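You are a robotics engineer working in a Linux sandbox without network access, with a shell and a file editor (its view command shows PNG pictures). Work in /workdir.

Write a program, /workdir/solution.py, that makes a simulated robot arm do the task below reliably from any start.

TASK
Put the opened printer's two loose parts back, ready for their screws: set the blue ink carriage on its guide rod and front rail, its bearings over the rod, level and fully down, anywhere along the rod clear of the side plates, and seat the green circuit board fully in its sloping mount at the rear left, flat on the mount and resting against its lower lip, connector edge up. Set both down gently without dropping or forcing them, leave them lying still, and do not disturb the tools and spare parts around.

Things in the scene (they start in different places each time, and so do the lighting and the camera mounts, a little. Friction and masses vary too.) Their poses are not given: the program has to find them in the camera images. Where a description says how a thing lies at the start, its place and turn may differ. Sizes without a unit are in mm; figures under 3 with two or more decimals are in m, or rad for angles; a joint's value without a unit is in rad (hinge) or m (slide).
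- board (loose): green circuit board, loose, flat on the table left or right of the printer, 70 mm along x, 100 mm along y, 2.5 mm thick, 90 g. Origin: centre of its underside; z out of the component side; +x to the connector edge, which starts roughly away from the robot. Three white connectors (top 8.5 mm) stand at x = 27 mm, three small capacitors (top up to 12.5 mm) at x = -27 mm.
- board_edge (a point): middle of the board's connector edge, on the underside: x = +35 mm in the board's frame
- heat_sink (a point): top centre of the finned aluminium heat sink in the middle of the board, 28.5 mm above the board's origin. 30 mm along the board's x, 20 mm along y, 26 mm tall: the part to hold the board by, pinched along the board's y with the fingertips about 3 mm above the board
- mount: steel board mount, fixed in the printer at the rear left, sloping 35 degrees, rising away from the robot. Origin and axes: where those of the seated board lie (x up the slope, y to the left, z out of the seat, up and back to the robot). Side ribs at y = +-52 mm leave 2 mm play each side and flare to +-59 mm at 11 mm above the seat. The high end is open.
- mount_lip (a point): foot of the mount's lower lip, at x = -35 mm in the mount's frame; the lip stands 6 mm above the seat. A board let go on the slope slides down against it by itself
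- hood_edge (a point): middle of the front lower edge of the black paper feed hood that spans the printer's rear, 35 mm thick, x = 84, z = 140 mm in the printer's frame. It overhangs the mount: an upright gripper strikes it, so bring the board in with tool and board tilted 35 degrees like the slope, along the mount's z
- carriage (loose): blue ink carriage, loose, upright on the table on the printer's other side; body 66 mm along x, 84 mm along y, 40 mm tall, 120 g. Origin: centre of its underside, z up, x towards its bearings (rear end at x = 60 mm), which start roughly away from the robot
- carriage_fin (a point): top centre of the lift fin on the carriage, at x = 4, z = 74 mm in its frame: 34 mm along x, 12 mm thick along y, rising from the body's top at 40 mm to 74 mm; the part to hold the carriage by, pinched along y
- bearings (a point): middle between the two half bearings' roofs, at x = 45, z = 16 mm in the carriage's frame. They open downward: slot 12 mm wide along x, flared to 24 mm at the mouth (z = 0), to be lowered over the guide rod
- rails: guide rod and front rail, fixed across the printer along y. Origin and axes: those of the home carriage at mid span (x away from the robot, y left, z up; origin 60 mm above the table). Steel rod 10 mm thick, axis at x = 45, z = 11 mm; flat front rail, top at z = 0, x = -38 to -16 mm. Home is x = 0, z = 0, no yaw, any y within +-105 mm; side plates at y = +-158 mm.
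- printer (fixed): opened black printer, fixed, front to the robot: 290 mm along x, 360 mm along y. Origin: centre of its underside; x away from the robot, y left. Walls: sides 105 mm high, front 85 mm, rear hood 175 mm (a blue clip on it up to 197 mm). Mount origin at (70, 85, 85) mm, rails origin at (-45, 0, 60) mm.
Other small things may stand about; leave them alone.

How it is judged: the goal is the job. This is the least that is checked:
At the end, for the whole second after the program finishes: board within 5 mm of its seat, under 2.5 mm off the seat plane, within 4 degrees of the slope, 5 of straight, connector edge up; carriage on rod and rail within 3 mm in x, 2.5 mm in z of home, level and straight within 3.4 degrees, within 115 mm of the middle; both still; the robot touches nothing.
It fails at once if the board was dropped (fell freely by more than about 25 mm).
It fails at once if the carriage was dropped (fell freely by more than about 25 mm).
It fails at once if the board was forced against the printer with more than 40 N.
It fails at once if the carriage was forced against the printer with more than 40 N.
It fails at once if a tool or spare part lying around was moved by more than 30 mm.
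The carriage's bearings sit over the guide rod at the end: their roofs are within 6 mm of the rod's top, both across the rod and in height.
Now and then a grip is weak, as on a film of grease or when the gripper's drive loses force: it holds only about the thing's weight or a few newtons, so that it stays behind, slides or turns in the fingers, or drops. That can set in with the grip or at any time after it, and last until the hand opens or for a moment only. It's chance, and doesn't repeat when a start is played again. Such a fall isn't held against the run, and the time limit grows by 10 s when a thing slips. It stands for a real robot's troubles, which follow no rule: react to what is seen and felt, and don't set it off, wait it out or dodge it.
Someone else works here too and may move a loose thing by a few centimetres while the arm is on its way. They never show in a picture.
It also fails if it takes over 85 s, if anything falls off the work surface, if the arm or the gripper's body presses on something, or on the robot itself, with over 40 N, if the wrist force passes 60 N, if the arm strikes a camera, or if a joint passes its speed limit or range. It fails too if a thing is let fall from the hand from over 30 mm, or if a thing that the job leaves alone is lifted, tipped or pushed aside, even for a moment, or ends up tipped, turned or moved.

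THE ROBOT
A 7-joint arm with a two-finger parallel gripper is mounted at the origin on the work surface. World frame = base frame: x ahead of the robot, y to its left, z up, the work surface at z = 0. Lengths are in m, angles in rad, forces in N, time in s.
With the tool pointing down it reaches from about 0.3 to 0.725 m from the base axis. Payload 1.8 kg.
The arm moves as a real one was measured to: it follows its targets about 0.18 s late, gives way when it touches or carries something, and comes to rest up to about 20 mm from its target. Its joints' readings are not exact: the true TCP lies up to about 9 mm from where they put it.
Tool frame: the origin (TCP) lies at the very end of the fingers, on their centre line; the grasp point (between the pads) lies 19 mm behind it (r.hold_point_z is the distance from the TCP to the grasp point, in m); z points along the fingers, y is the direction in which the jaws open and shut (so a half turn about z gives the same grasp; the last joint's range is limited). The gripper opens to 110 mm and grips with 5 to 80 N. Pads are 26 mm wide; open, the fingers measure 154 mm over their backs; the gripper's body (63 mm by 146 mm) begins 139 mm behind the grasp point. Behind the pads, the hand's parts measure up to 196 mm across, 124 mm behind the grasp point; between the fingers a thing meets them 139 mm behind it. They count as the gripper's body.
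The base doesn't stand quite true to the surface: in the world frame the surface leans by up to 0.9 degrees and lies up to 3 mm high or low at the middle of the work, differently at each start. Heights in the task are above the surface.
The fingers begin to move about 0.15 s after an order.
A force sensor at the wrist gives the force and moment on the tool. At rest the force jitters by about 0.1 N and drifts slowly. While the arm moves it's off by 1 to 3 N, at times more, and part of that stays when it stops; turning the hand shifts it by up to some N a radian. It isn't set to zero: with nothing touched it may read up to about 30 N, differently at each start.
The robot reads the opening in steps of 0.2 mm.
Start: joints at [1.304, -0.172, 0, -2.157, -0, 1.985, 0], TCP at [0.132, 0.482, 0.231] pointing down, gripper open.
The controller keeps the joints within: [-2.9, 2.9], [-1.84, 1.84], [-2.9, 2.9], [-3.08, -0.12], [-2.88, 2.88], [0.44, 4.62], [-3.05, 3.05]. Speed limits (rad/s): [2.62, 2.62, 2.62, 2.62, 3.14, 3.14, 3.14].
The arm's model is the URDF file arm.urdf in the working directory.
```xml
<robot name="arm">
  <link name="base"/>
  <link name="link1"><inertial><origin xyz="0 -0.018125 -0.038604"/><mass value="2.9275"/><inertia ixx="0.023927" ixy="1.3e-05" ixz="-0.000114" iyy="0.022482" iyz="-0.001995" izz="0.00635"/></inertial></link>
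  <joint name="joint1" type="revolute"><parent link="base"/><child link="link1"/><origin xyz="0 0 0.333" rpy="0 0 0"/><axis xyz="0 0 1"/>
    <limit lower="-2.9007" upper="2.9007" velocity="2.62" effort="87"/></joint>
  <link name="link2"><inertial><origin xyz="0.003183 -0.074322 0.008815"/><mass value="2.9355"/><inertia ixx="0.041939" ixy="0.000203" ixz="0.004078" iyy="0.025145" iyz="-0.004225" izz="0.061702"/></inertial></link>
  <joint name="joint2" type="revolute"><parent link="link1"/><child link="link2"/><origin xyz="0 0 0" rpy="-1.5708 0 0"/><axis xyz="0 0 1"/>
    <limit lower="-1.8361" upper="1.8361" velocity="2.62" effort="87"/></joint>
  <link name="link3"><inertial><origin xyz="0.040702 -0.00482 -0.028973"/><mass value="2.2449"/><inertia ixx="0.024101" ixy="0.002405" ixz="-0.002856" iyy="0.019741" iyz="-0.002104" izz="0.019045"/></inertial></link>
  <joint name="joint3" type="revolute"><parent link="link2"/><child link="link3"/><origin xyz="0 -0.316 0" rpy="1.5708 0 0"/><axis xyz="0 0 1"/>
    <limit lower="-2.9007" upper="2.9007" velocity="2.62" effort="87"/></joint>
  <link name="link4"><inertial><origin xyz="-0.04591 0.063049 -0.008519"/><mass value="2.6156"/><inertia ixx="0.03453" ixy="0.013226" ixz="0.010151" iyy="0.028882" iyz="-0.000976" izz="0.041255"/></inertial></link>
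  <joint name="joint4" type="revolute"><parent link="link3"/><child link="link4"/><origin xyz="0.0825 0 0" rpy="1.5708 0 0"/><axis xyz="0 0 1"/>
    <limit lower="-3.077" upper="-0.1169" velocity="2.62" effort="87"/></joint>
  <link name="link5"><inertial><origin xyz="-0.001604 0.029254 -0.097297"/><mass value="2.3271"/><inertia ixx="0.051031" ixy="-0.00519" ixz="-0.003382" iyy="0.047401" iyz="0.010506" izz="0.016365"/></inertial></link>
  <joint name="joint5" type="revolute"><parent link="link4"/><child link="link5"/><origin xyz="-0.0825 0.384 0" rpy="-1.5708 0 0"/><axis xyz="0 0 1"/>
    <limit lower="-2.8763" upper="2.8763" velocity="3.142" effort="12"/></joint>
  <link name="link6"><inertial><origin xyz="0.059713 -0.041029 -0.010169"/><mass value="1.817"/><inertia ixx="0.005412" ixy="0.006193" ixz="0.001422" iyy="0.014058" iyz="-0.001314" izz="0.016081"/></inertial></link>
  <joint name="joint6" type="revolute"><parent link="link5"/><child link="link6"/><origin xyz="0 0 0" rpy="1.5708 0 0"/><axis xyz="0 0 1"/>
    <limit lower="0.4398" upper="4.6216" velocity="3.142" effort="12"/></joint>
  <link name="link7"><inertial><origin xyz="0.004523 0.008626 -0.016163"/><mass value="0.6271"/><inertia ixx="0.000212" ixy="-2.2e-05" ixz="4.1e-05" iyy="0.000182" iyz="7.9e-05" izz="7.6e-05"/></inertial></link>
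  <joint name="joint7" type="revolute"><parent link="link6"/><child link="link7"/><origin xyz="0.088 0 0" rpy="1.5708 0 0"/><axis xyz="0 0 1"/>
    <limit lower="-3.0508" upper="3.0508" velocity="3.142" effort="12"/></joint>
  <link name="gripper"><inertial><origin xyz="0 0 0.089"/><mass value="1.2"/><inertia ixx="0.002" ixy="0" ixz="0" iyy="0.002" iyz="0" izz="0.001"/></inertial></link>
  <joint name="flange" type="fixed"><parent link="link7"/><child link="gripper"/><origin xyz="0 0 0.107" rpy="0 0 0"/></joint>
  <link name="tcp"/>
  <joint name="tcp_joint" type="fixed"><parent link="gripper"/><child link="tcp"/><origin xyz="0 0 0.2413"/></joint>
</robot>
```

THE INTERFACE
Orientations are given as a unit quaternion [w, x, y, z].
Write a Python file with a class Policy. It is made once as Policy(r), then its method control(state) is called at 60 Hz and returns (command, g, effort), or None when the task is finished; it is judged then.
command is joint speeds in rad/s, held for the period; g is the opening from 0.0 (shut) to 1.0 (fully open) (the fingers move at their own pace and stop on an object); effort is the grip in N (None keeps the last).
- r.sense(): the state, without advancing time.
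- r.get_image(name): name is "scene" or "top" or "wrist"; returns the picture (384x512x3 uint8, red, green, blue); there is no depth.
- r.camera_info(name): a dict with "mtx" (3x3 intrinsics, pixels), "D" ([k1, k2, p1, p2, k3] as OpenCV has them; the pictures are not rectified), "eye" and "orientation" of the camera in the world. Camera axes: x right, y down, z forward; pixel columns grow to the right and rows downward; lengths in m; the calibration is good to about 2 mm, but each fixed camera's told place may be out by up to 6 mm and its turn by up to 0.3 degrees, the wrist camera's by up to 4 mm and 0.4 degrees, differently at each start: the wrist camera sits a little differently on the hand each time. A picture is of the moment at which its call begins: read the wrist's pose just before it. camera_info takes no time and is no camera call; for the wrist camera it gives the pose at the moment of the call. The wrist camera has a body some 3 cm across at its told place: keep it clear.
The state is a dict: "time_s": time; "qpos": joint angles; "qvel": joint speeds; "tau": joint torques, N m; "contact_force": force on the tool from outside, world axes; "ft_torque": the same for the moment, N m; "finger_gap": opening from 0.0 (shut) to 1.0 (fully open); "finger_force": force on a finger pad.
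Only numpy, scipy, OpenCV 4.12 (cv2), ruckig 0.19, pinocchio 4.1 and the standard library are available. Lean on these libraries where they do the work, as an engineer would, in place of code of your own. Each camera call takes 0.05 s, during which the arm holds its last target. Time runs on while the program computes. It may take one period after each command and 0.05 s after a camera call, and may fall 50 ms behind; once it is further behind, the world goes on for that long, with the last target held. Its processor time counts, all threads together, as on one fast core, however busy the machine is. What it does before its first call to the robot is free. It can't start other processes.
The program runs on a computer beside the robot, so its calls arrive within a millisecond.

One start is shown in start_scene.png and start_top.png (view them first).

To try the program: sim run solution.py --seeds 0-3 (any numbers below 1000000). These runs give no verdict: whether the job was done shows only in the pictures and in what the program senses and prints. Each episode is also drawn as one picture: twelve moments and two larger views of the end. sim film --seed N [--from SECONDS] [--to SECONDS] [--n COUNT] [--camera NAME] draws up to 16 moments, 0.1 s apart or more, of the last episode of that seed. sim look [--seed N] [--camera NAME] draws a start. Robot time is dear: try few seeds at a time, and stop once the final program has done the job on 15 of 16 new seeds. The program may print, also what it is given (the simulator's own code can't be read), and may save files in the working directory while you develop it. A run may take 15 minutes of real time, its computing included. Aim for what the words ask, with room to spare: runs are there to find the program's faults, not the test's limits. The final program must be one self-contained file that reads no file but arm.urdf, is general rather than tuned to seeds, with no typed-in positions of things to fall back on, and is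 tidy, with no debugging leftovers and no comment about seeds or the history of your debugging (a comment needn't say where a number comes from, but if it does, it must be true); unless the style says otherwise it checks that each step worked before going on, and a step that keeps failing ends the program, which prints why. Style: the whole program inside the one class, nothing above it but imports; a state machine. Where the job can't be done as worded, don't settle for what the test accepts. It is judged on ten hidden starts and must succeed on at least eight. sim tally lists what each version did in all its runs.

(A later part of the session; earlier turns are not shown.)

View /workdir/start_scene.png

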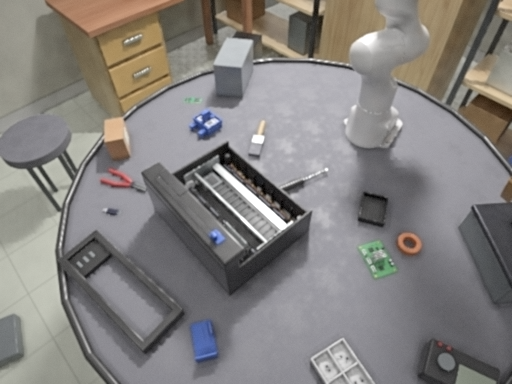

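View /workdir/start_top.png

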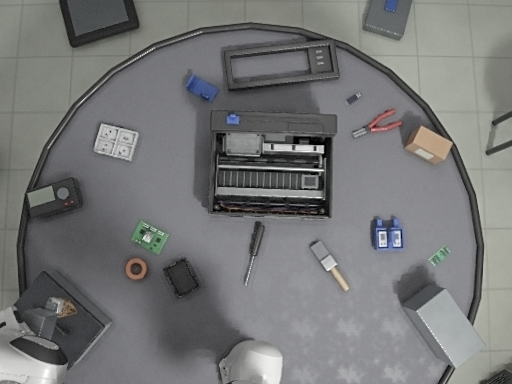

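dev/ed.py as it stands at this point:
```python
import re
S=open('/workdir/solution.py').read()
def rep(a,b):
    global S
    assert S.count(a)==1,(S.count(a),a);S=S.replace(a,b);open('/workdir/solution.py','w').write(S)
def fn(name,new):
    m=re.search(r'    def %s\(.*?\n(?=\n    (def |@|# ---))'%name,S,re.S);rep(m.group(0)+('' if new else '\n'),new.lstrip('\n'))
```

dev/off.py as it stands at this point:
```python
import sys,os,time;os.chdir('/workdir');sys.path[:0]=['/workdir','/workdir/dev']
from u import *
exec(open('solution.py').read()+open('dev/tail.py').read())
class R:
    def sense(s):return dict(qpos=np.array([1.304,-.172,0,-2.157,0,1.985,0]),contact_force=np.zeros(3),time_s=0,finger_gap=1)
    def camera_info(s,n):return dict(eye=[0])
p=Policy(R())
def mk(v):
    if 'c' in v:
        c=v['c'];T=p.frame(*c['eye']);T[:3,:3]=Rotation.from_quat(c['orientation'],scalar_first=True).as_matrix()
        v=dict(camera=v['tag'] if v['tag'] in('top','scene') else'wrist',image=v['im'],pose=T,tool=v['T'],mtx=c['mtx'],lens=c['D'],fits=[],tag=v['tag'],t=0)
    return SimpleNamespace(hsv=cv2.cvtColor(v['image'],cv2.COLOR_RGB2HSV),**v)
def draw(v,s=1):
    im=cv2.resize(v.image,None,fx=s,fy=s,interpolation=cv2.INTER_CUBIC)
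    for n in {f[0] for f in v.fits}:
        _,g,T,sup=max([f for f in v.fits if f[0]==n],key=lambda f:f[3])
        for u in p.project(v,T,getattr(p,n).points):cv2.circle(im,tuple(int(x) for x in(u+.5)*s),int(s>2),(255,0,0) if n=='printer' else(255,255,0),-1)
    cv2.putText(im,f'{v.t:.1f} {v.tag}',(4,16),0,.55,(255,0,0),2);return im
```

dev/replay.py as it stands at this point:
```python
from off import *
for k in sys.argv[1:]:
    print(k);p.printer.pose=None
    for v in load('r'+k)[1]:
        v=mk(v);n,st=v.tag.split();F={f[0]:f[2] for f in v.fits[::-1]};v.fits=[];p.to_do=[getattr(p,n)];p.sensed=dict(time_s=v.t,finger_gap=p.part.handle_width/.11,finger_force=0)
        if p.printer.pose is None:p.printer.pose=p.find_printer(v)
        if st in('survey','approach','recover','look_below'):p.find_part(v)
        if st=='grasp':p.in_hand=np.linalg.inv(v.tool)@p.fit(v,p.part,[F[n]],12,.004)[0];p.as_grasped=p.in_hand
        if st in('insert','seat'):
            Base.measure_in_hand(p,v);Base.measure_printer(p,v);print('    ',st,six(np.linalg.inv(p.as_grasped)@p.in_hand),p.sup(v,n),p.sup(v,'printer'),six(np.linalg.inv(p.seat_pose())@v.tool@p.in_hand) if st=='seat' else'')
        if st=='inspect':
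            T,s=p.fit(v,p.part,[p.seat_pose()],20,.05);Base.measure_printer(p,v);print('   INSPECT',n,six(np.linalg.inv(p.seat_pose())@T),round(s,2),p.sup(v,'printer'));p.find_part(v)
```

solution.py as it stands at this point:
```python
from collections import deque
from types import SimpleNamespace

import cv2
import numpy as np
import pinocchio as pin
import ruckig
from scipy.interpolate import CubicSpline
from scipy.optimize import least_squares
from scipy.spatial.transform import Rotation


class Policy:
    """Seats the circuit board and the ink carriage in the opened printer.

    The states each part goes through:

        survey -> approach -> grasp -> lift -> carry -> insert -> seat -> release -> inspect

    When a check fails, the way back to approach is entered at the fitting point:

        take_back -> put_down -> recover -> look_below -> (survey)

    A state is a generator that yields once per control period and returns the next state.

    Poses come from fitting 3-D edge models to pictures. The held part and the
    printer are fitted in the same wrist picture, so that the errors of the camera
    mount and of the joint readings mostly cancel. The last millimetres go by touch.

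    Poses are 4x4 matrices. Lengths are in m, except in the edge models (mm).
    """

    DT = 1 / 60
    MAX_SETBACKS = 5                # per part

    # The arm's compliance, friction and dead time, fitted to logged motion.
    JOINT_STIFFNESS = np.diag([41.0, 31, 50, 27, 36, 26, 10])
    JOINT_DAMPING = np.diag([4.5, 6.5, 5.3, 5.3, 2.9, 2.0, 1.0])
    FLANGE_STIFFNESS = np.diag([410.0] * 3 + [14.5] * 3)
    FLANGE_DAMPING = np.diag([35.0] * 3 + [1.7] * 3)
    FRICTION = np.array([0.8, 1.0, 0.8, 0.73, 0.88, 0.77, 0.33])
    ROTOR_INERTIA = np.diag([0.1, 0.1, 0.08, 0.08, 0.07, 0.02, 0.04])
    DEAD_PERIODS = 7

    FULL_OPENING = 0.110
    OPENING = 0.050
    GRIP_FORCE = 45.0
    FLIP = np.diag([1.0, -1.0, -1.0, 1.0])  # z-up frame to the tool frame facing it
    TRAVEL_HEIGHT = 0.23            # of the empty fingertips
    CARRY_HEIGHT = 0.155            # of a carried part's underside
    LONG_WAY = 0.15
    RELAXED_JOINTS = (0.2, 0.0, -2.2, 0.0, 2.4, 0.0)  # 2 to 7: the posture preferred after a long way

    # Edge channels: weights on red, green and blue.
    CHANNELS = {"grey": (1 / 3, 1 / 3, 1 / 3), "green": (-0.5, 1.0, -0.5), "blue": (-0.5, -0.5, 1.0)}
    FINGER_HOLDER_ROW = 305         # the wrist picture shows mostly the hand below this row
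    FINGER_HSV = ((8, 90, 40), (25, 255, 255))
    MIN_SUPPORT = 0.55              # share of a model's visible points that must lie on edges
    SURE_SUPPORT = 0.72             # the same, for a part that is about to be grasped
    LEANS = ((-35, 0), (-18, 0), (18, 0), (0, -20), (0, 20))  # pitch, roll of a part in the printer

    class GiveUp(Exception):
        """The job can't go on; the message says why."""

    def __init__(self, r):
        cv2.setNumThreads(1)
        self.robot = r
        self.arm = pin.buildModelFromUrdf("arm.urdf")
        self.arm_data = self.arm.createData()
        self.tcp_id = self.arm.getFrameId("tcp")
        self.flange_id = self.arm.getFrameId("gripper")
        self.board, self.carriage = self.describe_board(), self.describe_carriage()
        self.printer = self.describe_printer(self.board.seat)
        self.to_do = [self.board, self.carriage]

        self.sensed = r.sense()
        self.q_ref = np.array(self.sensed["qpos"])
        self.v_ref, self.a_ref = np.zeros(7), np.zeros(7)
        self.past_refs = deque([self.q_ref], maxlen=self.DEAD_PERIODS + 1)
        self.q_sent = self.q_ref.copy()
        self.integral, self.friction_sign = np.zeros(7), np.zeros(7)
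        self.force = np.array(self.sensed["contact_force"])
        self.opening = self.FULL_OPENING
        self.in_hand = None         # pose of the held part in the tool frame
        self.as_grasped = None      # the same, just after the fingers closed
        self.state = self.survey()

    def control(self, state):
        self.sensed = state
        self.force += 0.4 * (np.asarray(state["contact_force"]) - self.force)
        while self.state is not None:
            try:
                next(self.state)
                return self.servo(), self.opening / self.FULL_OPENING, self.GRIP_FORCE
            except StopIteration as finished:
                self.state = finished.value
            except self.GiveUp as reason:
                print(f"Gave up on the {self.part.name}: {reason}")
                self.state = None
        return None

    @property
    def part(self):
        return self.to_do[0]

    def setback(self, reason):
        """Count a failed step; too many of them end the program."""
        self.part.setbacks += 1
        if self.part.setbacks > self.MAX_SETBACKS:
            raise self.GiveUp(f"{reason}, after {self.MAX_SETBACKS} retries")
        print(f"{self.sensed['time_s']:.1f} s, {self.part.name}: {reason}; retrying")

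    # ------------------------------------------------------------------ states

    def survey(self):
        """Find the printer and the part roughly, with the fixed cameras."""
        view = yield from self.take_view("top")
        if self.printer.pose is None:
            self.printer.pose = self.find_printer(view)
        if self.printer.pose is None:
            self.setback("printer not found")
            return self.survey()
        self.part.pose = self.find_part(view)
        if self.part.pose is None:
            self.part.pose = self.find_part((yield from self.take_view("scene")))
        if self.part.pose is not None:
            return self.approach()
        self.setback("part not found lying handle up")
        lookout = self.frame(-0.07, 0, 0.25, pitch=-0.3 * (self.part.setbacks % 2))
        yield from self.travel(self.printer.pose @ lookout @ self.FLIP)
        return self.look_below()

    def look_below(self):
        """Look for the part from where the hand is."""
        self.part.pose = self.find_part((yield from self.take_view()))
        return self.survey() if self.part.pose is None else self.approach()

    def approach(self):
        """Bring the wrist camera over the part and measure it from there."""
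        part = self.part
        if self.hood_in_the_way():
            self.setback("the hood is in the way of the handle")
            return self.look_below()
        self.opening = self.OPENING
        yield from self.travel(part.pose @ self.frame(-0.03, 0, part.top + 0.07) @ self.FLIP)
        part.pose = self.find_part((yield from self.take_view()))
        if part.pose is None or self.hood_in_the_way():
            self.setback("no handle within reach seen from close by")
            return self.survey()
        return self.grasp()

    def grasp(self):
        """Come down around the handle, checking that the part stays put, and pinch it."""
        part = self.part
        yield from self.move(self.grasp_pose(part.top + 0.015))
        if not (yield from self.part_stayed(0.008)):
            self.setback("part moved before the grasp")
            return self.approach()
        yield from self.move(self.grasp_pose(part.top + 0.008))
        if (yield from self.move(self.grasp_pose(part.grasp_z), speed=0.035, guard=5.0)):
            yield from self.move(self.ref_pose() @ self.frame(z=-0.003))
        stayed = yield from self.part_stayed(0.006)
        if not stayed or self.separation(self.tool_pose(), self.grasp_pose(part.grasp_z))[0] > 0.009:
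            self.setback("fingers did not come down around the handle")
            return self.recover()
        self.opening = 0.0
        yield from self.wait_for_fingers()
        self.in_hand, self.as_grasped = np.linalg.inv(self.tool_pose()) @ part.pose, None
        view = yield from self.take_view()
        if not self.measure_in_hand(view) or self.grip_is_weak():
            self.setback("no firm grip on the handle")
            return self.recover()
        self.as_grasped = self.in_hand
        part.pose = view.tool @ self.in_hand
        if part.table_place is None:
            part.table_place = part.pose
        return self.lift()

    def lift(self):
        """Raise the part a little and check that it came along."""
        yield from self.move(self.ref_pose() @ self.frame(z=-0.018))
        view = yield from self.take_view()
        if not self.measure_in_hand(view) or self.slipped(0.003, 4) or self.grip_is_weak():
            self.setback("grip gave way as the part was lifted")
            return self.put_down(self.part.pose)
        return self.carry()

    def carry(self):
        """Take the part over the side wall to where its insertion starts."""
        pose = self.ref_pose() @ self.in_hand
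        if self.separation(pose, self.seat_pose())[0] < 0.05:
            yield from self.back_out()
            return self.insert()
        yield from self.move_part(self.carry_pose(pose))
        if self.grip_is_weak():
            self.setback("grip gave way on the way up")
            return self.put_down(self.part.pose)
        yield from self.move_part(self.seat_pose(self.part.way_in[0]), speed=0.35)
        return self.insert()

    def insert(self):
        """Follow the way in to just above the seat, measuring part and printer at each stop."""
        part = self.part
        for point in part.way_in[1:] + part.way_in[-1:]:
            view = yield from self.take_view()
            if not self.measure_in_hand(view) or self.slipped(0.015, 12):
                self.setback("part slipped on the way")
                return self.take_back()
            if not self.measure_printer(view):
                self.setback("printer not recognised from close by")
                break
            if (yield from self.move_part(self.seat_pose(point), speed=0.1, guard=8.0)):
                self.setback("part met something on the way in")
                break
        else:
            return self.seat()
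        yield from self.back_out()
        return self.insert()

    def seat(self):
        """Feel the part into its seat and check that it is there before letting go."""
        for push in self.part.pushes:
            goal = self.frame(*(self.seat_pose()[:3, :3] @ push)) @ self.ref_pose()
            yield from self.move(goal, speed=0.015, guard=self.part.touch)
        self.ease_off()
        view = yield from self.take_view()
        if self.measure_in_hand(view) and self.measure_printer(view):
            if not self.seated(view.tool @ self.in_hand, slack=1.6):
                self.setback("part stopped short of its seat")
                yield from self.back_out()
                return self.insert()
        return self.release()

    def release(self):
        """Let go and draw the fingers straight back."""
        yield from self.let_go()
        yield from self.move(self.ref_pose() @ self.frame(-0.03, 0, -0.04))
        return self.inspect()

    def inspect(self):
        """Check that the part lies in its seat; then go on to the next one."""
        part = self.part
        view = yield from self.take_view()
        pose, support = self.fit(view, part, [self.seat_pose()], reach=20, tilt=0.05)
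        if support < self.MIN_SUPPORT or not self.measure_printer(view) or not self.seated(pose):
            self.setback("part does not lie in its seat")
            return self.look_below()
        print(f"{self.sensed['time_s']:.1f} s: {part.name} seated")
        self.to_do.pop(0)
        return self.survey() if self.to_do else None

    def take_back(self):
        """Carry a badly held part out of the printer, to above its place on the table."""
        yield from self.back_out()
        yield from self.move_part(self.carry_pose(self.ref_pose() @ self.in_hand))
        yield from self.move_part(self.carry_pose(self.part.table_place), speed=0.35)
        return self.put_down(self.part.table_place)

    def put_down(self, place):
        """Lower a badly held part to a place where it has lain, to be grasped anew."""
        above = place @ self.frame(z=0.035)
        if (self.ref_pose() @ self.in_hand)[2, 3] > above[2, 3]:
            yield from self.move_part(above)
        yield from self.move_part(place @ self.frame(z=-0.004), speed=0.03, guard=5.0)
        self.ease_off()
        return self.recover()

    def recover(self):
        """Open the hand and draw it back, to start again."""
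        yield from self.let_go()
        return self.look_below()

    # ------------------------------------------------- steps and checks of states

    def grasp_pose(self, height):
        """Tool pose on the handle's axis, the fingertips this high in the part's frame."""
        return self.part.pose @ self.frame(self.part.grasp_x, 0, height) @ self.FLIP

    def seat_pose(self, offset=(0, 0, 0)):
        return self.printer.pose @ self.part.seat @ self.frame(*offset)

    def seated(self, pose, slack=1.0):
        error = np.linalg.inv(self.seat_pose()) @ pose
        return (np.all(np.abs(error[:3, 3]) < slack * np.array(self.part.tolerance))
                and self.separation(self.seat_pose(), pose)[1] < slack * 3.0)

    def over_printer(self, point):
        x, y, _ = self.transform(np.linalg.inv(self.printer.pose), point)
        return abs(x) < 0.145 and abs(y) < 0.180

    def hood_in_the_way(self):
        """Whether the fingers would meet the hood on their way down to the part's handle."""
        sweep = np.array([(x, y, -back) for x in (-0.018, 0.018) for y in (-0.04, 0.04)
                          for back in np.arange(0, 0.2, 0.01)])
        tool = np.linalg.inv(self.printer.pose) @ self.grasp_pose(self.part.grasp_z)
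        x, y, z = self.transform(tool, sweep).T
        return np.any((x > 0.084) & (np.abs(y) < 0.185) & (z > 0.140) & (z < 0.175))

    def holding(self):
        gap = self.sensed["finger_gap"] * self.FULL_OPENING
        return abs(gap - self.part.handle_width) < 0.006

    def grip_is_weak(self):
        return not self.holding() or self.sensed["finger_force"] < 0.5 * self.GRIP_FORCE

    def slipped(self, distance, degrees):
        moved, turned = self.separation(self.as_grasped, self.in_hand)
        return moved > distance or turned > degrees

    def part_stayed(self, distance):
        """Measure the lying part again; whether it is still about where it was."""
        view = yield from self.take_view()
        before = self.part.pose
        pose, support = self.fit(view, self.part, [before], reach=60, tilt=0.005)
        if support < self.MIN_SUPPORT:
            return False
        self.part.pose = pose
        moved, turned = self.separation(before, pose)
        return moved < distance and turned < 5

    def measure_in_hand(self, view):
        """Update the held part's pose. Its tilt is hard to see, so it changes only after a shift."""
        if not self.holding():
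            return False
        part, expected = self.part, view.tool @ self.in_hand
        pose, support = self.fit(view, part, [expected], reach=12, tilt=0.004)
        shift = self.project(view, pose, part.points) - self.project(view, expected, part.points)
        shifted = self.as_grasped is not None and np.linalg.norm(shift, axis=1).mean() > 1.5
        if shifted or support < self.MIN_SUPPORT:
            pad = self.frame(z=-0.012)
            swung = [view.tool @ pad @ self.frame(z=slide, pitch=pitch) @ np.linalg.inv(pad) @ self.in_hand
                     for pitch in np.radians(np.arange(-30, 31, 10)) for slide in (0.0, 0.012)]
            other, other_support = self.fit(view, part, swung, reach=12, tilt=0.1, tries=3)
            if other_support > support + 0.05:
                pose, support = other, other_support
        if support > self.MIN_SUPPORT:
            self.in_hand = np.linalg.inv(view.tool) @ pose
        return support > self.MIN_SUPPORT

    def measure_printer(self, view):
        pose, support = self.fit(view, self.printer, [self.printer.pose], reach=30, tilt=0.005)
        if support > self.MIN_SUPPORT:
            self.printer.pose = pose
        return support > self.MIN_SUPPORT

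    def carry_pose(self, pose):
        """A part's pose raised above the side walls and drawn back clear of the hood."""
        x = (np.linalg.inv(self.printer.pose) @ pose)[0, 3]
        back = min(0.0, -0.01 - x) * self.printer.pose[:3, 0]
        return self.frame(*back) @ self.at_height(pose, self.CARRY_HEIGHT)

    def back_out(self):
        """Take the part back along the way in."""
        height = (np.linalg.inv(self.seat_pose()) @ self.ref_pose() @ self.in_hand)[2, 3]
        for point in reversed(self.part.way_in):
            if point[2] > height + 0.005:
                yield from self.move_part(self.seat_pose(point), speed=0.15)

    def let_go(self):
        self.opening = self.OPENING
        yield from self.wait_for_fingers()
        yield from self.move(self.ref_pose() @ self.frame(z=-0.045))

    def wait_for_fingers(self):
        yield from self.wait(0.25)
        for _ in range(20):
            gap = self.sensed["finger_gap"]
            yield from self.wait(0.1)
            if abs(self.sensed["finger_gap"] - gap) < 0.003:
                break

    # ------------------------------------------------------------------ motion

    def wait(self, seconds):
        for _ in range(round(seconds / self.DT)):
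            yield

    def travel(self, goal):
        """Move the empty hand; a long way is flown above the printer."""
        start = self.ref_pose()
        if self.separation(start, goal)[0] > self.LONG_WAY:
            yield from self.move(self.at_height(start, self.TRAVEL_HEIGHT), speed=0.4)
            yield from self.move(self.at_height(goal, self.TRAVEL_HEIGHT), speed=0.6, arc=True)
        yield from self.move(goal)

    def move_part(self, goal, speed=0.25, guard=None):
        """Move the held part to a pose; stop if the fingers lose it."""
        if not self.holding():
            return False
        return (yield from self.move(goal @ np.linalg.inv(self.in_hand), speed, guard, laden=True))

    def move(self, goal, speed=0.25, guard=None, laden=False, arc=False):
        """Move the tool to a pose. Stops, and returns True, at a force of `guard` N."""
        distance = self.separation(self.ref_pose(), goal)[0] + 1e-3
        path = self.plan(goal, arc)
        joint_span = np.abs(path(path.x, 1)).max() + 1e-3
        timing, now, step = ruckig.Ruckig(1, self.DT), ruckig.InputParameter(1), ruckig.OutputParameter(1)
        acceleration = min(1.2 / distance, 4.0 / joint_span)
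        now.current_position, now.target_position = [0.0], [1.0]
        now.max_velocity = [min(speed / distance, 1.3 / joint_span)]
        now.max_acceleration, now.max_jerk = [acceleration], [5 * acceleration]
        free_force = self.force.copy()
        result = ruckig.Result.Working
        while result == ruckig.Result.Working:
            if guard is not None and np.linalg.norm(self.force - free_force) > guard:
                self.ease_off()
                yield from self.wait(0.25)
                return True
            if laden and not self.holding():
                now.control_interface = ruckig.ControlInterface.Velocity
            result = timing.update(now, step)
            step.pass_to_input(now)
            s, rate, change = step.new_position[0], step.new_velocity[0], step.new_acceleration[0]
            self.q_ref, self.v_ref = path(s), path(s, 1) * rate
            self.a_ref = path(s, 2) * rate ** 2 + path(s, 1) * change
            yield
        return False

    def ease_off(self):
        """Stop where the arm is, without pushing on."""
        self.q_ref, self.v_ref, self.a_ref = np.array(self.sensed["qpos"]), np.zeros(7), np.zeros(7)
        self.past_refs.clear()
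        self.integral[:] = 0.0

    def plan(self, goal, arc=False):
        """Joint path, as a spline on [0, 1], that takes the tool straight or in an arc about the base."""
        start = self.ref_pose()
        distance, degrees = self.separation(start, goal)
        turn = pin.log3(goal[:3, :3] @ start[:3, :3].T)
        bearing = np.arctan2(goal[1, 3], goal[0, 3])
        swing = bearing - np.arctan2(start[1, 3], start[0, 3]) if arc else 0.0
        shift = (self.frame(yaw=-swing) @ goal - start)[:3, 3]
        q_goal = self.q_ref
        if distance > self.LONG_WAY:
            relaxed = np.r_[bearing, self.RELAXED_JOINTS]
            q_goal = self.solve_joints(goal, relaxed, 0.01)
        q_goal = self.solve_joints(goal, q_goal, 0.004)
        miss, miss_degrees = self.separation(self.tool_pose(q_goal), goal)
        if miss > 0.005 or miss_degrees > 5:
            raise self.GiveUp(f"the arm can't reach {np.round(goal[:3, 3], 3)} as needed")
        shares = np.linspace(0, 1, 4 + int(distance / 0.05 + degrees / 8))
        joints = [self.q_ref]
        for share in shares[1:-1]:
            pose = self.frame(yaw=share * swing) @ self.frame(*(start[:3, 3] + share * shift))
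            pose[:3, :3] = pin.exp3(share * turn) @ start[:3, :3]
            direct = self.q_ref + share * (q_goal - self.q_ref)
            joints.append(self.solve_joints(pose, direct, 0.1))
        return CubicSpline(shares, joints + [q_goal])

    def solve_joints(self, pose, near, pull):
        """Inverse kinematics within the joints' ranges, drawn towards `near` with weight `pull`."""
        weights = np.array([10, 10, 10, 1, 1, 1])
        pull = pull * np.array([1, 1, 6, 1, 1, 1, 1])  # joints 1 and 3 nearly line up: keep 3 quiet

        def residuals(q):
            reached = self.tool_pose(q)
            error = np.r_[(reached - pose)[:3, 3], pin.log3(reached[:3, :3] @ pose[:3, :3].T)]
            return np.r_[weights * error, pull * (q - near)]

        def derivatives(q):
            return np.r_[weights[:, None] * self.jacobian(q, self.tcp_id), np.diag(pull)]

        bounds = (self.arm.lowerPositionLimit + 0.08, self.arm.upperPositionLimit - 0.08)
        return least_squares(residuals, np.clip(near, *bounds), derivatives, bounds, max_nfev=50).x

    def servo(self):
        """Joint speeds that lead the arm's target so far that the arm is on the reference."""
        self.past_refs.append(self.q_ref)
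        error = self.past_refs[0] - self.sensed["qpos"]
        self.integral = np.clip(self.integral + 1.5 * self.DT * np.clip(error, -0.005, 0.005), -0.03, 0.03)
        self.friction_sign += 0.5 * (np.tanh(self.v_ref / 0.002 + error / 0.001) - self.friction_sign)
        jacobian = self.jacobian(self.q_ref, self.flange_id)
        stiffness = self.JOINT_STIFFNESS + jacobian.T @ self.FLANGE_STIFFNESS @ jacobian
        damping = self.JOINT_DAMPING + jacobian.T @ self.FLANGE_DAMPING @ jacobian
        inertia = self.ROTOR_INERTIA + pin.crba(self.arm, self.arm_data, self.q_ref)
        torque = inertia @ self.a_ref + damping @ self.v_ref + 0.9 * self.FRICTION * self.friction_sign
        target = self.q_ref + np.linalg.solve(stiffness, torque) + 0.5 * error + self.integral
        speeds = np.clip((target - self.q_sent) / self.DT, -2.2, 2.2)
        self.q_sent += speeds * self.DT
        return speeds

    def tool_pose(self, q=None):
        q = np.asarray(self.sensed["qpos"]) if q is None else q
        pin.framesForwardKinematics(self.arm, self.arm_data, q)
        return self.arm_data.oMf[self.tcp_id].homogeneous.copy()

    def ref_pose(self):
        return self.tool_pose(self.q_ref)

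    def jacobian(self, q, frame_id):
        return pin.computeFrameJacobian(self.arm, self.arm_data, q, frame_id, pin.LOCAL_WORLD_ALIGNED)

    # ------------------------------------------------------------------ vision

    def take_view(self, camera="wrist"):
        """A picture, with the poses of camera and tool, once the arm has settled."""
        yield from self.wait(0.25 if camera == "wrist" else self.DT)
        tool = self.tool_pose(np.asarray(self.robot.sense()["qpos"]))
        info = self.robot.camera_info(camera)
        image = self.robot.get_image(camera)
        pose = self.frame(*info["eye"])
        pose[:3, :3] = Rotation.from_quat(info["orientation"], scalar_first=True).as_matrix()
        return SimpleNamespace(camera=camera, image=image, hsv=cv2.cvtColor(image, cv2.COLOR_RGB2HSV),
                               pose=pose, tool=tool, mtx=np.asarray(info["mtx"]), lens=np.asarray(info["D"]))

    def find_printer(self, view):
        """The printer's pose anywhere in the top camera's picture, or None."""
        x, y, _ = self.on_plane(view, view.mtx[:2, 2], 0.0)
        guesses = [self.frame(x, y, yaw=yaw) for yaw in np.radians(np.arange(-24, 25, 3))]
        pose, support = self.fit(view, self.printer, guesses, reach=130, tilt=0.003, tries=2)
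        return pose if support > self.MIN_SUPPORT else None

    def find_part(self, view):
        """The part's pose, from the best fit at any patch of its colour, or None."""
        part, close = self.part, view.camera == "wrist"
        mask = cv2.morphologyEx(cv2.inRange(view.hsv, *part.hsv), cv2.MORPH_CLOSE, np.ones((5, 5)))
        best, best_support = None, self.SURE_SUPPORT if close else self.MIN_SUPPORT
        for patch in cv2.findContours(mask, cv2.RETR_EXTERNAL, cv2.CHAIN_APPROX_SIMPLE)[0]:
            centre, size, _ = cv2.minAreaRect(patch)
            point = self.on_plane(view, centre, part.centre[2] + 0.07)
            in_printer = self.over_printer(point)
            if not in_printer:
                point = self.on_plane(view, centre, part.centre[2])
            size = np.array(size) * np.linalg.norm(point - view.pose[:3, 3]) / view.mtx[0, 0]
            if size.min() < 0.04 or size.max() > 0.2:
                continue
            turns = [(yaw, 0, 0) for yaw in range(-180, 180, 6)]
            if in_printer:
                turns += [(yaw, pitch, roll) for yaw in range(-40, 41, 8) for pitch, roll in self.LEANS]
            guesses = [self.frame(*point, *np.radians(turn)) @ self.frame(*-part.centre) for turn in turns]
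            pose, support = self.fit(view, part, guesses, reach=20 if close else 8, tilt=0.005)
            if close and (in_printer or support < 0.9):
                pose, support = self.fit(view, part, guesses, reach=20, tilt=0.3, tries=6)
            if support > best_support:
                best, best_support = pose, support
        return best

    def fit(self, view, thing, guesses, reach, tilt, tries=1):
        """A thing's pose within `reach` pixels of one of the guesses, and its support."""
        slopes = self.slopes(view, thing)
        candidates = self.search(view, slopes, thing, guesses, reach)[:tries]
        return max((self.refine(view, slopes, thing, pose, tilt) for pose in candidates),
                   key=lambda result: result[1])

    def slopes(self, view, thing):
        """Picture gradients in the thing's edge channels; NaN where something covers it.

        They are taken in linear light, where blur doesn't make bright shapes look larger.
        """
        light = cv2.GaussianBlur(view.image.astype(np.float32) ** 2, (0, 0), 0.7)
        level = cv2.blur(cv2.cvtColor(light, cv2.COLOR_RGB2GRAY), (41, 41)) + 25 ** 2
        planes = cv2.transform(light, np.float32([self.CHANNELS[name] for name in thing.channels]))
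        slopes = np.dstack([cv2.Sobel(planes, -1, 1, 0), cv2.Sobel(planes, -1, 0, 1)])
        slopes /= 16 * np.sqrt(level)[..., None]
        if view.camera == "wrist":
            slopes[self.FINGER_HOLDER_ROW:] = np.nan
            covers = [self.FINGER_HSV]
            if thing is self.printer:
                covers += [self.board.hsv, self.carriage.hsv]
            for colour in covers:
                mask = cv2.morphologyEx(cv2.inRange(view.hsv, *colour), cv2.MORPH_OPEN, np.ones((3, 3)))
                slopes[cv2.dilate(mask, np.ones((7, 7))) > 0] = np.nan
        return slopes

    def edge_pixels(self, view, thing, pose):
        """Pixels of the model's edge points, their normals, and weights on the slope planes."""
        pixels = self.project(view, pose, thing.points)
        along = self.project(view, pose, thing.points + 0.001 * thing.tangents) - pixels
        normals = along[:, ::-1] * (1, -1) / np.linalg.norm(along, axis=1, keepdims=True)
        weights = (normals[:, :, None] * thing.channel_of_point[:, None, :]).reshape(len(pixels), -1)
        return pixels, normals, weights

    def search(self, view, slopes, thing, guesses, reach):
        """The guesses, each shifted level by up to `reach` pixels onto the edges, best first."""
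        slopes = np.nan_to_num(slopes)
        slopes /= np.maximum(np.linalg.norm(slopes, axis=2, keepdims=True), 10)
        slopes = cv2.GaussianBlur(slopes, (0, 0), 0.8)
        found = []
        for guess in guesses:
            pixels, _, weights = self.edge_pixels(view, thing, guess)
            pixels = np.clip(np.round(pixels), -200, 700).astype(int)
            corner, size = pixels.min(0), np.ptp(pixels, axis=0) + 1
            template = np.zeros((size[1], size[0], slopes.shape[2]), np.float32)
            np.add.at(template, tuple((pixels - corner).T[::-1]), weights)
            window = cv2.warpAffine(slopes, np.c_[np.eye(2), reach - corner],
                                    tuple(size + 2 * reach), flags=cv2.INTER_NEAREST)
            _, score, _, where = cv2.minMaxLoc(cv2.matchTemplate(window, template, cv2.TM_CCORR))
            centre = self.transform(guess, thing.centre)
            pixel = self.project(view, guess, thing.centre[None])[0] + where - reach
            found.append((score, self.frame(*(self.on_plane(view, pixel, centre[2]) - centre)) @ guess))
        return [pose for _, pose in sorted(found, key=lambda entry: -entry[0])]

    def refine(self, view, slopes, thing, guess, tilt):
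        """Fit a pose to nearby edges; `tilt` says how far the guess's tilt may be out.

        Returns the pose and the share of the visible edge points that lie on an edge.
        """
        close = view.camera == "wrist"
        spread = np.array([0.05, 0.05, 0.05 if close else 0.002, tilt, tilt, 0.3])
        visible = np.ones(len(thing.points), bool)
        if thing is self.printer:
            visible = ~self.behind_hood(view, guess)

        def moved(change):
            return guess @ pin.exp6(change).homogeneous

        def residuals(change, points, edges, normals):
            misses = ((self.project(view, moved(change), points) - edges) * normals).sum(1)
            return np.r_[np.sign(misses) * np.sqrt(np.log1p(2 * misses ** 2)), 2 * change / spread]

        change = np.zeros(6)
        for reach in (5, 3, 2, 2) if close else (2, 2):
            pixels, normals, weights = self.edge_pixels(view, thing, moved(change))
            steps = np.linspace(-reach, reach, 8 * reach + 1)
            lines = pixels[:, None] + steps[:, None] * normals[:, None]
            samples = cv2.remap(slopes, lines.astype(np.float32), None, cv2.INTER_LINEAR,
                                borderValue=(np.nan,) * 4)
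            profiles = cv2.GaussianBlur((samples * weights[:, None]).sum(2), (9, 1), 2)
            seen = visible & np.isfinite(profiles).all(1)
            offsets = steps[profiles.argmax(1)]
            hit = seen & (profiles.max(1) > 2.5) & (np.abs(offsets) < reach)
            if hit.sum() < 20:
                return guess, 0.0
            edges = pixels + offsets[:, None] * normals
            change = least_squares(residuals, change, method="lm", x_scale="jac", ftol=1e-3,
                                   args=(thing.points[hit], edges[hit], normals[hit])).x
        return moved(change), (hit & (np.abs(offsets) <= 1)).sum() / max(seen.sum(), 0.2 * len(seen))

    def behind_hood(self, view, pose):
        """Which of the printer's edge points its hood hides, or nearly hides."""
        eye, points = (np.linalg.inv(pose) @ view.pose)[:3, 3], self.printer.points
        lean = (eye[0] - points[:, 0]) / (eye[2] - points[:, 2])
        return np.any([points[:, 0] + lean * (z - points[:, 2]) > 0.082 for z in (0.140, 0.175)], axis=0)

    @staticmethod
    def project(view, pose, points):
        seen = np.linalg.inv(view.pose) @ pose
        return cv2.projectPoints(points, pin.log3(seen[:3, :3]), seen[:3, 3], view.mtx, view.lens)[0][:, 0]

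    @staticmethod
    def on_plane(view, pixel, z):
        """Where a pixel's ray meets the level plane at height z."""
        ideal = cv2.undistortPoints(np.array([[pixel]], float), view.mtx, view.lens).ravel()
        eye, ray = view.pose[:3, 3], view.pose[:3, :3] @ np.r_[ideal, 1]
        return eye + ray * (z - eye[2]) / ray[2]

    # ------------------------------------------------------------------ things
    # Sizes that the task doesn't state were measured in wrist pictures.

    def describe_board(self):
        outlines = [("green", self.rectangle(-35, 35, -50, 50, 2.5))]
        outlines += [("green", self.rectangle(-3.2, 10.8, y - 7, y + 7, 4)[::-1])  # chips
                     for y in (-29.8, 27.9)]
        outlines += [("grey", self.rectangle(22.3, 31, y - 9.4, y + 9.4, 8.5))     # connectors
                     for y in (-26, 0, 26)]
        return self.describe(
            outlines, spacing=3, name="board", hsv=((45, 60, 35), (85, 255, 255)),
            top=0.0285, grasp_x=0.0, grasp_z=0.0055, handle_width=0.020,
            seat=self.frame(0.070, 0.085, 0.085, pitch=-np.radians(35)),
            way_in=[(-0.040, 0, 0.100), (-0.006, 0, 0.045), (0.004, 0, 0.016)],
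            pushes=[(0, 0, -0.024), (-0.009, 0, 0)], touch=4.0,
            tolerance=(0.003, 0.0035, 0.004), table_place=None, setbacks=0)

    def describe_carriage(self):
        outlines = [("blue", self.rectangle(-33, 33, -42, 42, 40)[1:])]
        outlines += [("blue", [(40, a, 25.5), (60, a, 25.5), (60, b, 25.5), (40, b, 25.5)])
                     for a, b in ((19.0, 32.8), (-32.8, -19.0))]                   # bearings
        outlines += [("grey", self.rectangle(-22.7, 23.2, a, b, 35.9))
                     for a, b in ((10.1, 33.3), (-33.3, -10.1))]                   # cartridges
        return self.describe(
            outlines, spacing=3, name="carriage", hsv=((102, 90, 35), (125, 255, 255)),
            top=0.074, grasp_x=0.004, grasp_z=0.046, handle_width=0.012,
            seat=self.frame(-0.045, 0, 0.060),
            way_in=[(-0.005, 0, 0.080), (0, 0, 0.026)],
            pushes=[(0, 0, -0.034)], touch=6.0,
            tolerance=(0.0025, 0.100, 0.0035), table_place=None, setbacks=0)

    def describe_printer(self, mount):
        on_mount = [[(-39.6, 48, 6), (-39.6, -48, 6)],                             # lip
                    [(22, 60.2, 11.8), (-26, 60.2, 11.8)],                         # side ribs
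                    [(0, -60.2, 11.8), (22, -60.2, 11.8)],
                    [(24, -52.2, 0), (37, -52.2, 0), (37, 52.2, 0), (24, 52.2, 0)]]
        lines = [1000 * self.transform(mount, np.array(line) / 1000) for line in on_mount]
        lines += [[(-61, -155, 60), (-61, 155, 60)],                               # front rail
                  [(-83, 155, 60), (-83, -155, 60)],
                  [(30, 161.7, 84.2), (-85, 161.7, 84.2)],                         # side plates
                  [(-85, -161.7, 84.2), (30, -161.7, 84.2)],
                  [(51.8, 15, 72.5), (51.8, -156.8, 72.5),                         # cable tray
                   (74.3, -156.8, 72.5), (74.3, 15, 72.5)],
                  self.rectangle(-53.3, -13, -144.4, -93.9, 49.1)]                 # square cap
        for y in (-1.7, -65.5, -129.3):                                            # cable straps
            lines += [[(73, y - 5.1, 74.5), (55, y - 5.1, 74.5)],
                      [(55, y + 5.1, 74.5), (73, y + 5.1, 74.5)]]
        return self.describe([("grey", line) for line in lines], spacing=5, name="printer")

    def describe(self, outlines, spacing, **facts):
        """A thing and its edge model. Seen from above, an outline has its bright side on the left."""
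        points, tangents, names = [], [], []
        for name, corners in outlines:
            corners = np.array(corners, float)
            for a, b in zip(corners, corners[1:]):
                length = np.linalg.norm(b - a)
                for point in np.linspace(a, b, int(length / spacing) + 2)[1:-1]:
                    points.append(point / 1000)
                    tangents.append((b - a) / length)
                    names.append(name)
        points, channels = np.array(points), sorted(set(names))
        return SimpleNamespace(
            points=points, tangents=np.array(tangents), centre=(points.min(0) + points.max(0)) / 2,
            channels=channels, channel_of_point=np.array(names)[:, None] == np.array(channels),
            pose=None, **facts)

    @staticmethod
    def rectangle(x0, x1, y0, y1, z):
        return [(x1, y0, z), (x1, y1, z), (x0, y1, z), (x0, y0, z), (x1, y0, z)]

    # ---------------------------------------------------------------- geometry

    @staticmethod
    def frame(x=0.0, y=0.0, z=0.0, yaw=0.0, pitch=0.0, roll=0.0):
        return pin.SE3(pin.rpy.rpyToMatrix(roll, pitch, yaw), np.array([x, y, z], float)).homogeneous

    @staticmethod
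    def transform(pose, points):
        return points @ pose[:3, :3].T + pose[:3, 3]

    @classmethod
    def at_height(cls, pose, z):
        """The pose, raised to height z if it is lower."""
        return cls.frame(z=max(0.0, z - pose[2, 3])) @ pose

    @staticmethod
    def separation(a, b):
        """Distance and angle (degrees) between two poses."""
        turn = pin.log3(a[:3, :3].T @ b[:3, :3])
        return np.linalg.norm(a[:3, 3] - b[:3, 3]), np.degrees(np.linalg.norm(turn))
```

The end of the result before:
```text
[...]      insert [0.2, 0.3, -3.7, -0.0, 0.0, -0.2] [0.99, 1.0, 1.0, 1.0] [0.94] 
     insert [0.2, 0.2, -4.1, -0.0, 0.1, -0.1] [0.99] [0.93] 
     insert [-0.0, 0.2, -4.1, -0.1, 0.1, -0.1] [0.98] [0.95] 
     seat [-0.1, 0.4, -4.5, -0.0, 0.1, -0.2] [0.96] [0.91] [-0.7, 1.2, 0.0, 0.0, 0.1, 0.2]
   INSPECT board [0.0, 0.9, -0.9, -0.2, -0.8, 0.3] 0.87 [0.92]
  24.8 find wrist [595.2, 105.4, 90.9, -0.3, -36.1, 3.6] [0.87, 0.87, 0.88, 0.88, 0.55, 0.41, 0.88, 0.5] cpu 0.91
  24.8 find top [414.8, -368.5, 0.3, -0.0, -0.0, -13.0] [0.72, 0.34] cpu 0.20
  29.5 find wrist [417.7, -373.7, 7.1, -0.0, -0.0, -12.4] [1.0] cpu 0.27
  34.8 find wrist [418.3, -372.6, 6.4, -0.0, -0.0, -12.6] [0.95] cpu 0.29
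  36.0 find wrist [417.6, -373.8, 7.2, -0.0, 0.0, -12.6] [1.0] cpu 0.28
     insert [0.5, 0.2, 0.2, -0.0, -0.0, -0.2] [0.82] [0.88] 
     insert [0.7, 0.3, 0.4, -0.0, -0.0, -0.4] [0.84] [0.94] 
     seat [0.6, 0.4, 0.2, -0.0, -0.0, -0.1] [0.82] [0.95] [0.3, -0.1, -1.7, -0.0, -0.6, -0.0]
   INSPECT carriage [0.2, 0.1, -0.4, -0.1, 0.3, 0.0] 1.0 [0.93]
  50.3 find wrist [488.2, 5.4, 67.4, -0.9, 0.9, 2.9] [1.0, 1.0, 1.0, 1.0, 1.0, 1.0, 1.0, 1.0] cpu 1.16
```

```bash
cd /workdir/dev; python3 - <<'E'
from ed import *
rep("self.SURE_SUPPORT if close else self.MIN_SUPPORT","self.SURE_SUPPORT if close else self.ROUGH_SUPPORT")
rep("about to be grasped\n","about to be grasped\n    ROUGH_SUPPORT = 0.45            # the same, for a part seen by a fixed camera\n")
rep("if size.min() < 0.04 or size.max() > 0.2:","if size.min() < 0.025 or not 0.045 < size.max() < 0.2 or (in_printer and not close):")
rep("(45, 60, 35)","(45, 45, 30)")
rep("reach=20, tilt=0.05)","reach=20, tilt=0.015)")
rep("MAX_SETBACKS = 5","MAX_SETBACKS = 6")
E
cd ..; for s in $(seq 20 43); do sim look --seed $s --camera top; done | awk '{print $2}' > /tmp/looks
cat > dev/t3.py <<'E'
from off import *
b=load('r323834')[1][0];ims=[];p.P=lambda*a:0
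for f in[None]+open('/tmp/looks').read().split():
    v=mk(dict(b,fits=[],image=b['image'] if f is None else cv2.imread(f)[...,::-1].copy()));p.printer.pose=T=p.find_printer(v);o=[six(T),p.sup(v,'printer')[0]]
    for part in(p.board,p.carriage):
        p.to_do=[part];x=p.find_part(v);o+=[None if x is None else np.array(six(np.linalg.inv(T)@x))[[0,1,5]].round(),p.sup(v,part.name)]
    print(*o);im=v.image.copy();im[cv2.inRange(v.hsv,*p.board.hsv)>0]=(0,255,0);im[cv2.inRange(v.hsv,*p.carriage.hsv)>0]=(255,0,255);ims.append(im[50:290,60:460])
sheet(ims,5)
E
OMP_NUM_THREADS=1 python3 dev/t3.py;  OMP_NUM_THREADS=1 python3 dev/replay.py 323834 295714 362632| grep -E "INSP|seat"
```

View /tmp/a.png

```text
key 0
[569.4, 57.2, 1.1, 0.0, -0.0, -5.1] 0.93 [  -9. -360.  -10.] [0.24, 0.81] [-138.  261.   -5.] [0.8, 0.33, 0.22]
[616.9, -16.6, 2.3, -0.0, -0.0, 6.4] 1.0 [-222.  458.   20.] [0.88] [-156. -273.    7.] [0.81, 0.29]
[610.6, -8.8, 1.9, -0.0, -0.0, -3.1] 0.85 [-140.  315.  -24.] [0.86] [  15. -268.   15.] [0.75, 0.27]
[488.8, 62.2, 1.8, -0.0, -0.0, 2.0] 0.88 [   7. -354.   21.] [0.24, 0.96] [-48. 278.   7.] [0.83]
[650.4, -62.1, 1.3, -0.0, -0.0, 2.1] 0.98 [-190. -258.  -16.] [0.28, 0.93] [-213.  466.    2.] [0.78, 0.35]
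[605.3, 26.4, 1.4, -0.0, -0.0, 3.0] 0.89 [-209.  385.   24.] [0.16, 0.94] [-266. -312.   20.] [0.79, 0.3, 0.18]
[649.0, -62.9, 1.2, -0.0, -0.0, 7.3] 0.99 [-49. 388.  -5.] [0.9] [-196. -368.  -21.] [0.74, 0.29]
[541.4, 81.1, 1.4, 0.0, -0.0, -0.8] 0.95 [ -49. -350.   29.] [0.3, 0.91] [-115.  299.   12.] [0.7, 0.35]
[602.8, 13.8, 1.8, 0.0, -0.0, -2.4] 0.97 [ -31. -399.   -7.] [0.22, 0.9] [-96. 374.  -9.] [0.72, 0.36]
[496.8, -97.0, 1.9, -0.0, -0.0, 2.3] 1.0 [  -4. -338.    6.] [0.21, 0.89] [-34. 493.   9.] [0.83, 0.28, 0.39]
[530.4, 39.4, 1.8, -0.0, -0.0, 5.5] 0.88 [-52. 395.  19.] [0.23, 0.91] [ -95. -446.   12.] [0.67, 0.32]
[602.7, -36.6, 1.6, -0.0, -0.0, 7.5] 0.79 [-120.  450.    9.] [0.78] [-317. -248.   17.] [0.69, 0.22]
[569.6, 93.8, 1.6, 0.0, -0.0, -0.9] 1.0 [-170. -339.  -17.] [0.21, 0.81] [-78. 365.  32.] [0.64, 0.32, 0.27]
[628.0, 49.7, 1.7, -0.0, -0.0, 5.3] 0.87 None [0.16] [-145. -456.  -12.] [0.69, 0.31]
[586.2, -51.5, 1.1, 0.0, -0.0, 0.5] 0.73 [ -66. -366.  -27.] [0.26, 0.92] [-99. 373.   4.] [0.79, 0.34]
[575.7, -5.5, 1.2, 0.0, -0.0, 0.3] 0.98 [  23. -284.  -10.] [0.86] [-103.  270.   -6.] [0.93, 0.38, 0.45]
[603.2, 10.3, 1.6, -0.0, -0.0, 7.1] 0.87 [-192.  449.   20.] [0.27, 0.83] [-128. -327.  -27.] [0.7, 0.33]
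[584.9, -53.5, 2.2, -0.0, -0.0, -1.1] 0.93 [-152. -378.    8.] [0.24, 0.94] [-173.  473.    8.] [0.74, 0.32]
[563.6, -93.6, 2.1, -0.0, -0.0, 1.2] 0.85 [-115. -379.  -10.] [0.24, 0.87] [-163.  536.   18.] [0.78, 0.28, 0.35]
[606.7, 10.1, 2.2, -0.0, -0.0, -1.6] 0.93 [-252.  306.  -12.] [0.2, 0.95] [ -68. -333.  -19.] [0.86, 0.31]
[637.0, -40.4, 1.4, -0.0, -0.0, -1.1] 0.99 [-162.  341.  -16.] [0.24, 0.91] [-165. -366.   -6.] [0.84, 0.3]
[602.4, 72.0, 1.5, 0.0, -0.0, -3.6] 0.9 [-228.  262.    3.] [0.23, 0.94] [-181. -471.  -25.] [0.81, 0.38, 0.28]
[630.0, 44.7, 1.6, 0.0, -0.0, -1.0] 0.86 [ -88. -507.    3.] [0.94] [-87. 334. -18.] [0.78, 0.28]
[655.4, 69.0, 1.9, 0.0, -0.0, 1.5] 0.83 [-140. -361.   17.] [0.94] [-244.  416.   19.] [0.73, 0.32]
[617.4, -117.3, 1.8, -0.0, -0.0, 4.4] 0.74 [-272. -205.  -29.] [0.24, 0.81] [-21. 445.   1.] [0.64, 0.33]
     seat [-0.2, -0.1, -1.1, -0.1, 0.1, 0.2] [0.86] [0.92] [-0.8, 0.5, -1.3, -0.1, -0.2, 0.1]
   INSPECT board [-0.2, 0.9, 2.3, 2.4, 2.5, 0.0] 0.86 [0.99]
     seat [0.1, 0.1, 0.2, -0.0, -0.0, 0.1] [0.74] [0.95] [-0.6, -0.0, -1.7, -0.1, -0.3, -0.0]
   INSPECT carriage [-0.1, -0.0, -1.1, -0.4, 0.7, 0.0] 0.99 [0.95]
     seat [0.1, 0.3, 0.6, 0.0, -0.0, -0.2] [0.91] [0.89] [0.1, 1.5, 2.2, -0.0, -0.2, -0.2]
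   INSPECT board [-0.1, 1.0, -0.1, 0.1, -1.9, 0.1] 0.89 [0.8]
     seat [0.3, 0.0, 0.4, 0.0, 0.0, -0.1] [0.9] [0.97] [-0.2, 0.6, 0.5, -0.1, -0.2, -0.2]
   INSPECT board [0.2, 0.6, -0.2, 0.4, 0.1, -0.1] 0.82 [0.84]
     seat [0.1, -0.4, -0.6, -0.0, -0.0, -0.1] [0.78] [0.97] [-0.1, -0.1, -2.0, -0.0, -0.4, -0.0]
   INSPECT carriage [0.5, -0.2, -1.4, -0.6, -0.2, -0.1] 0.98 [0.95]
```

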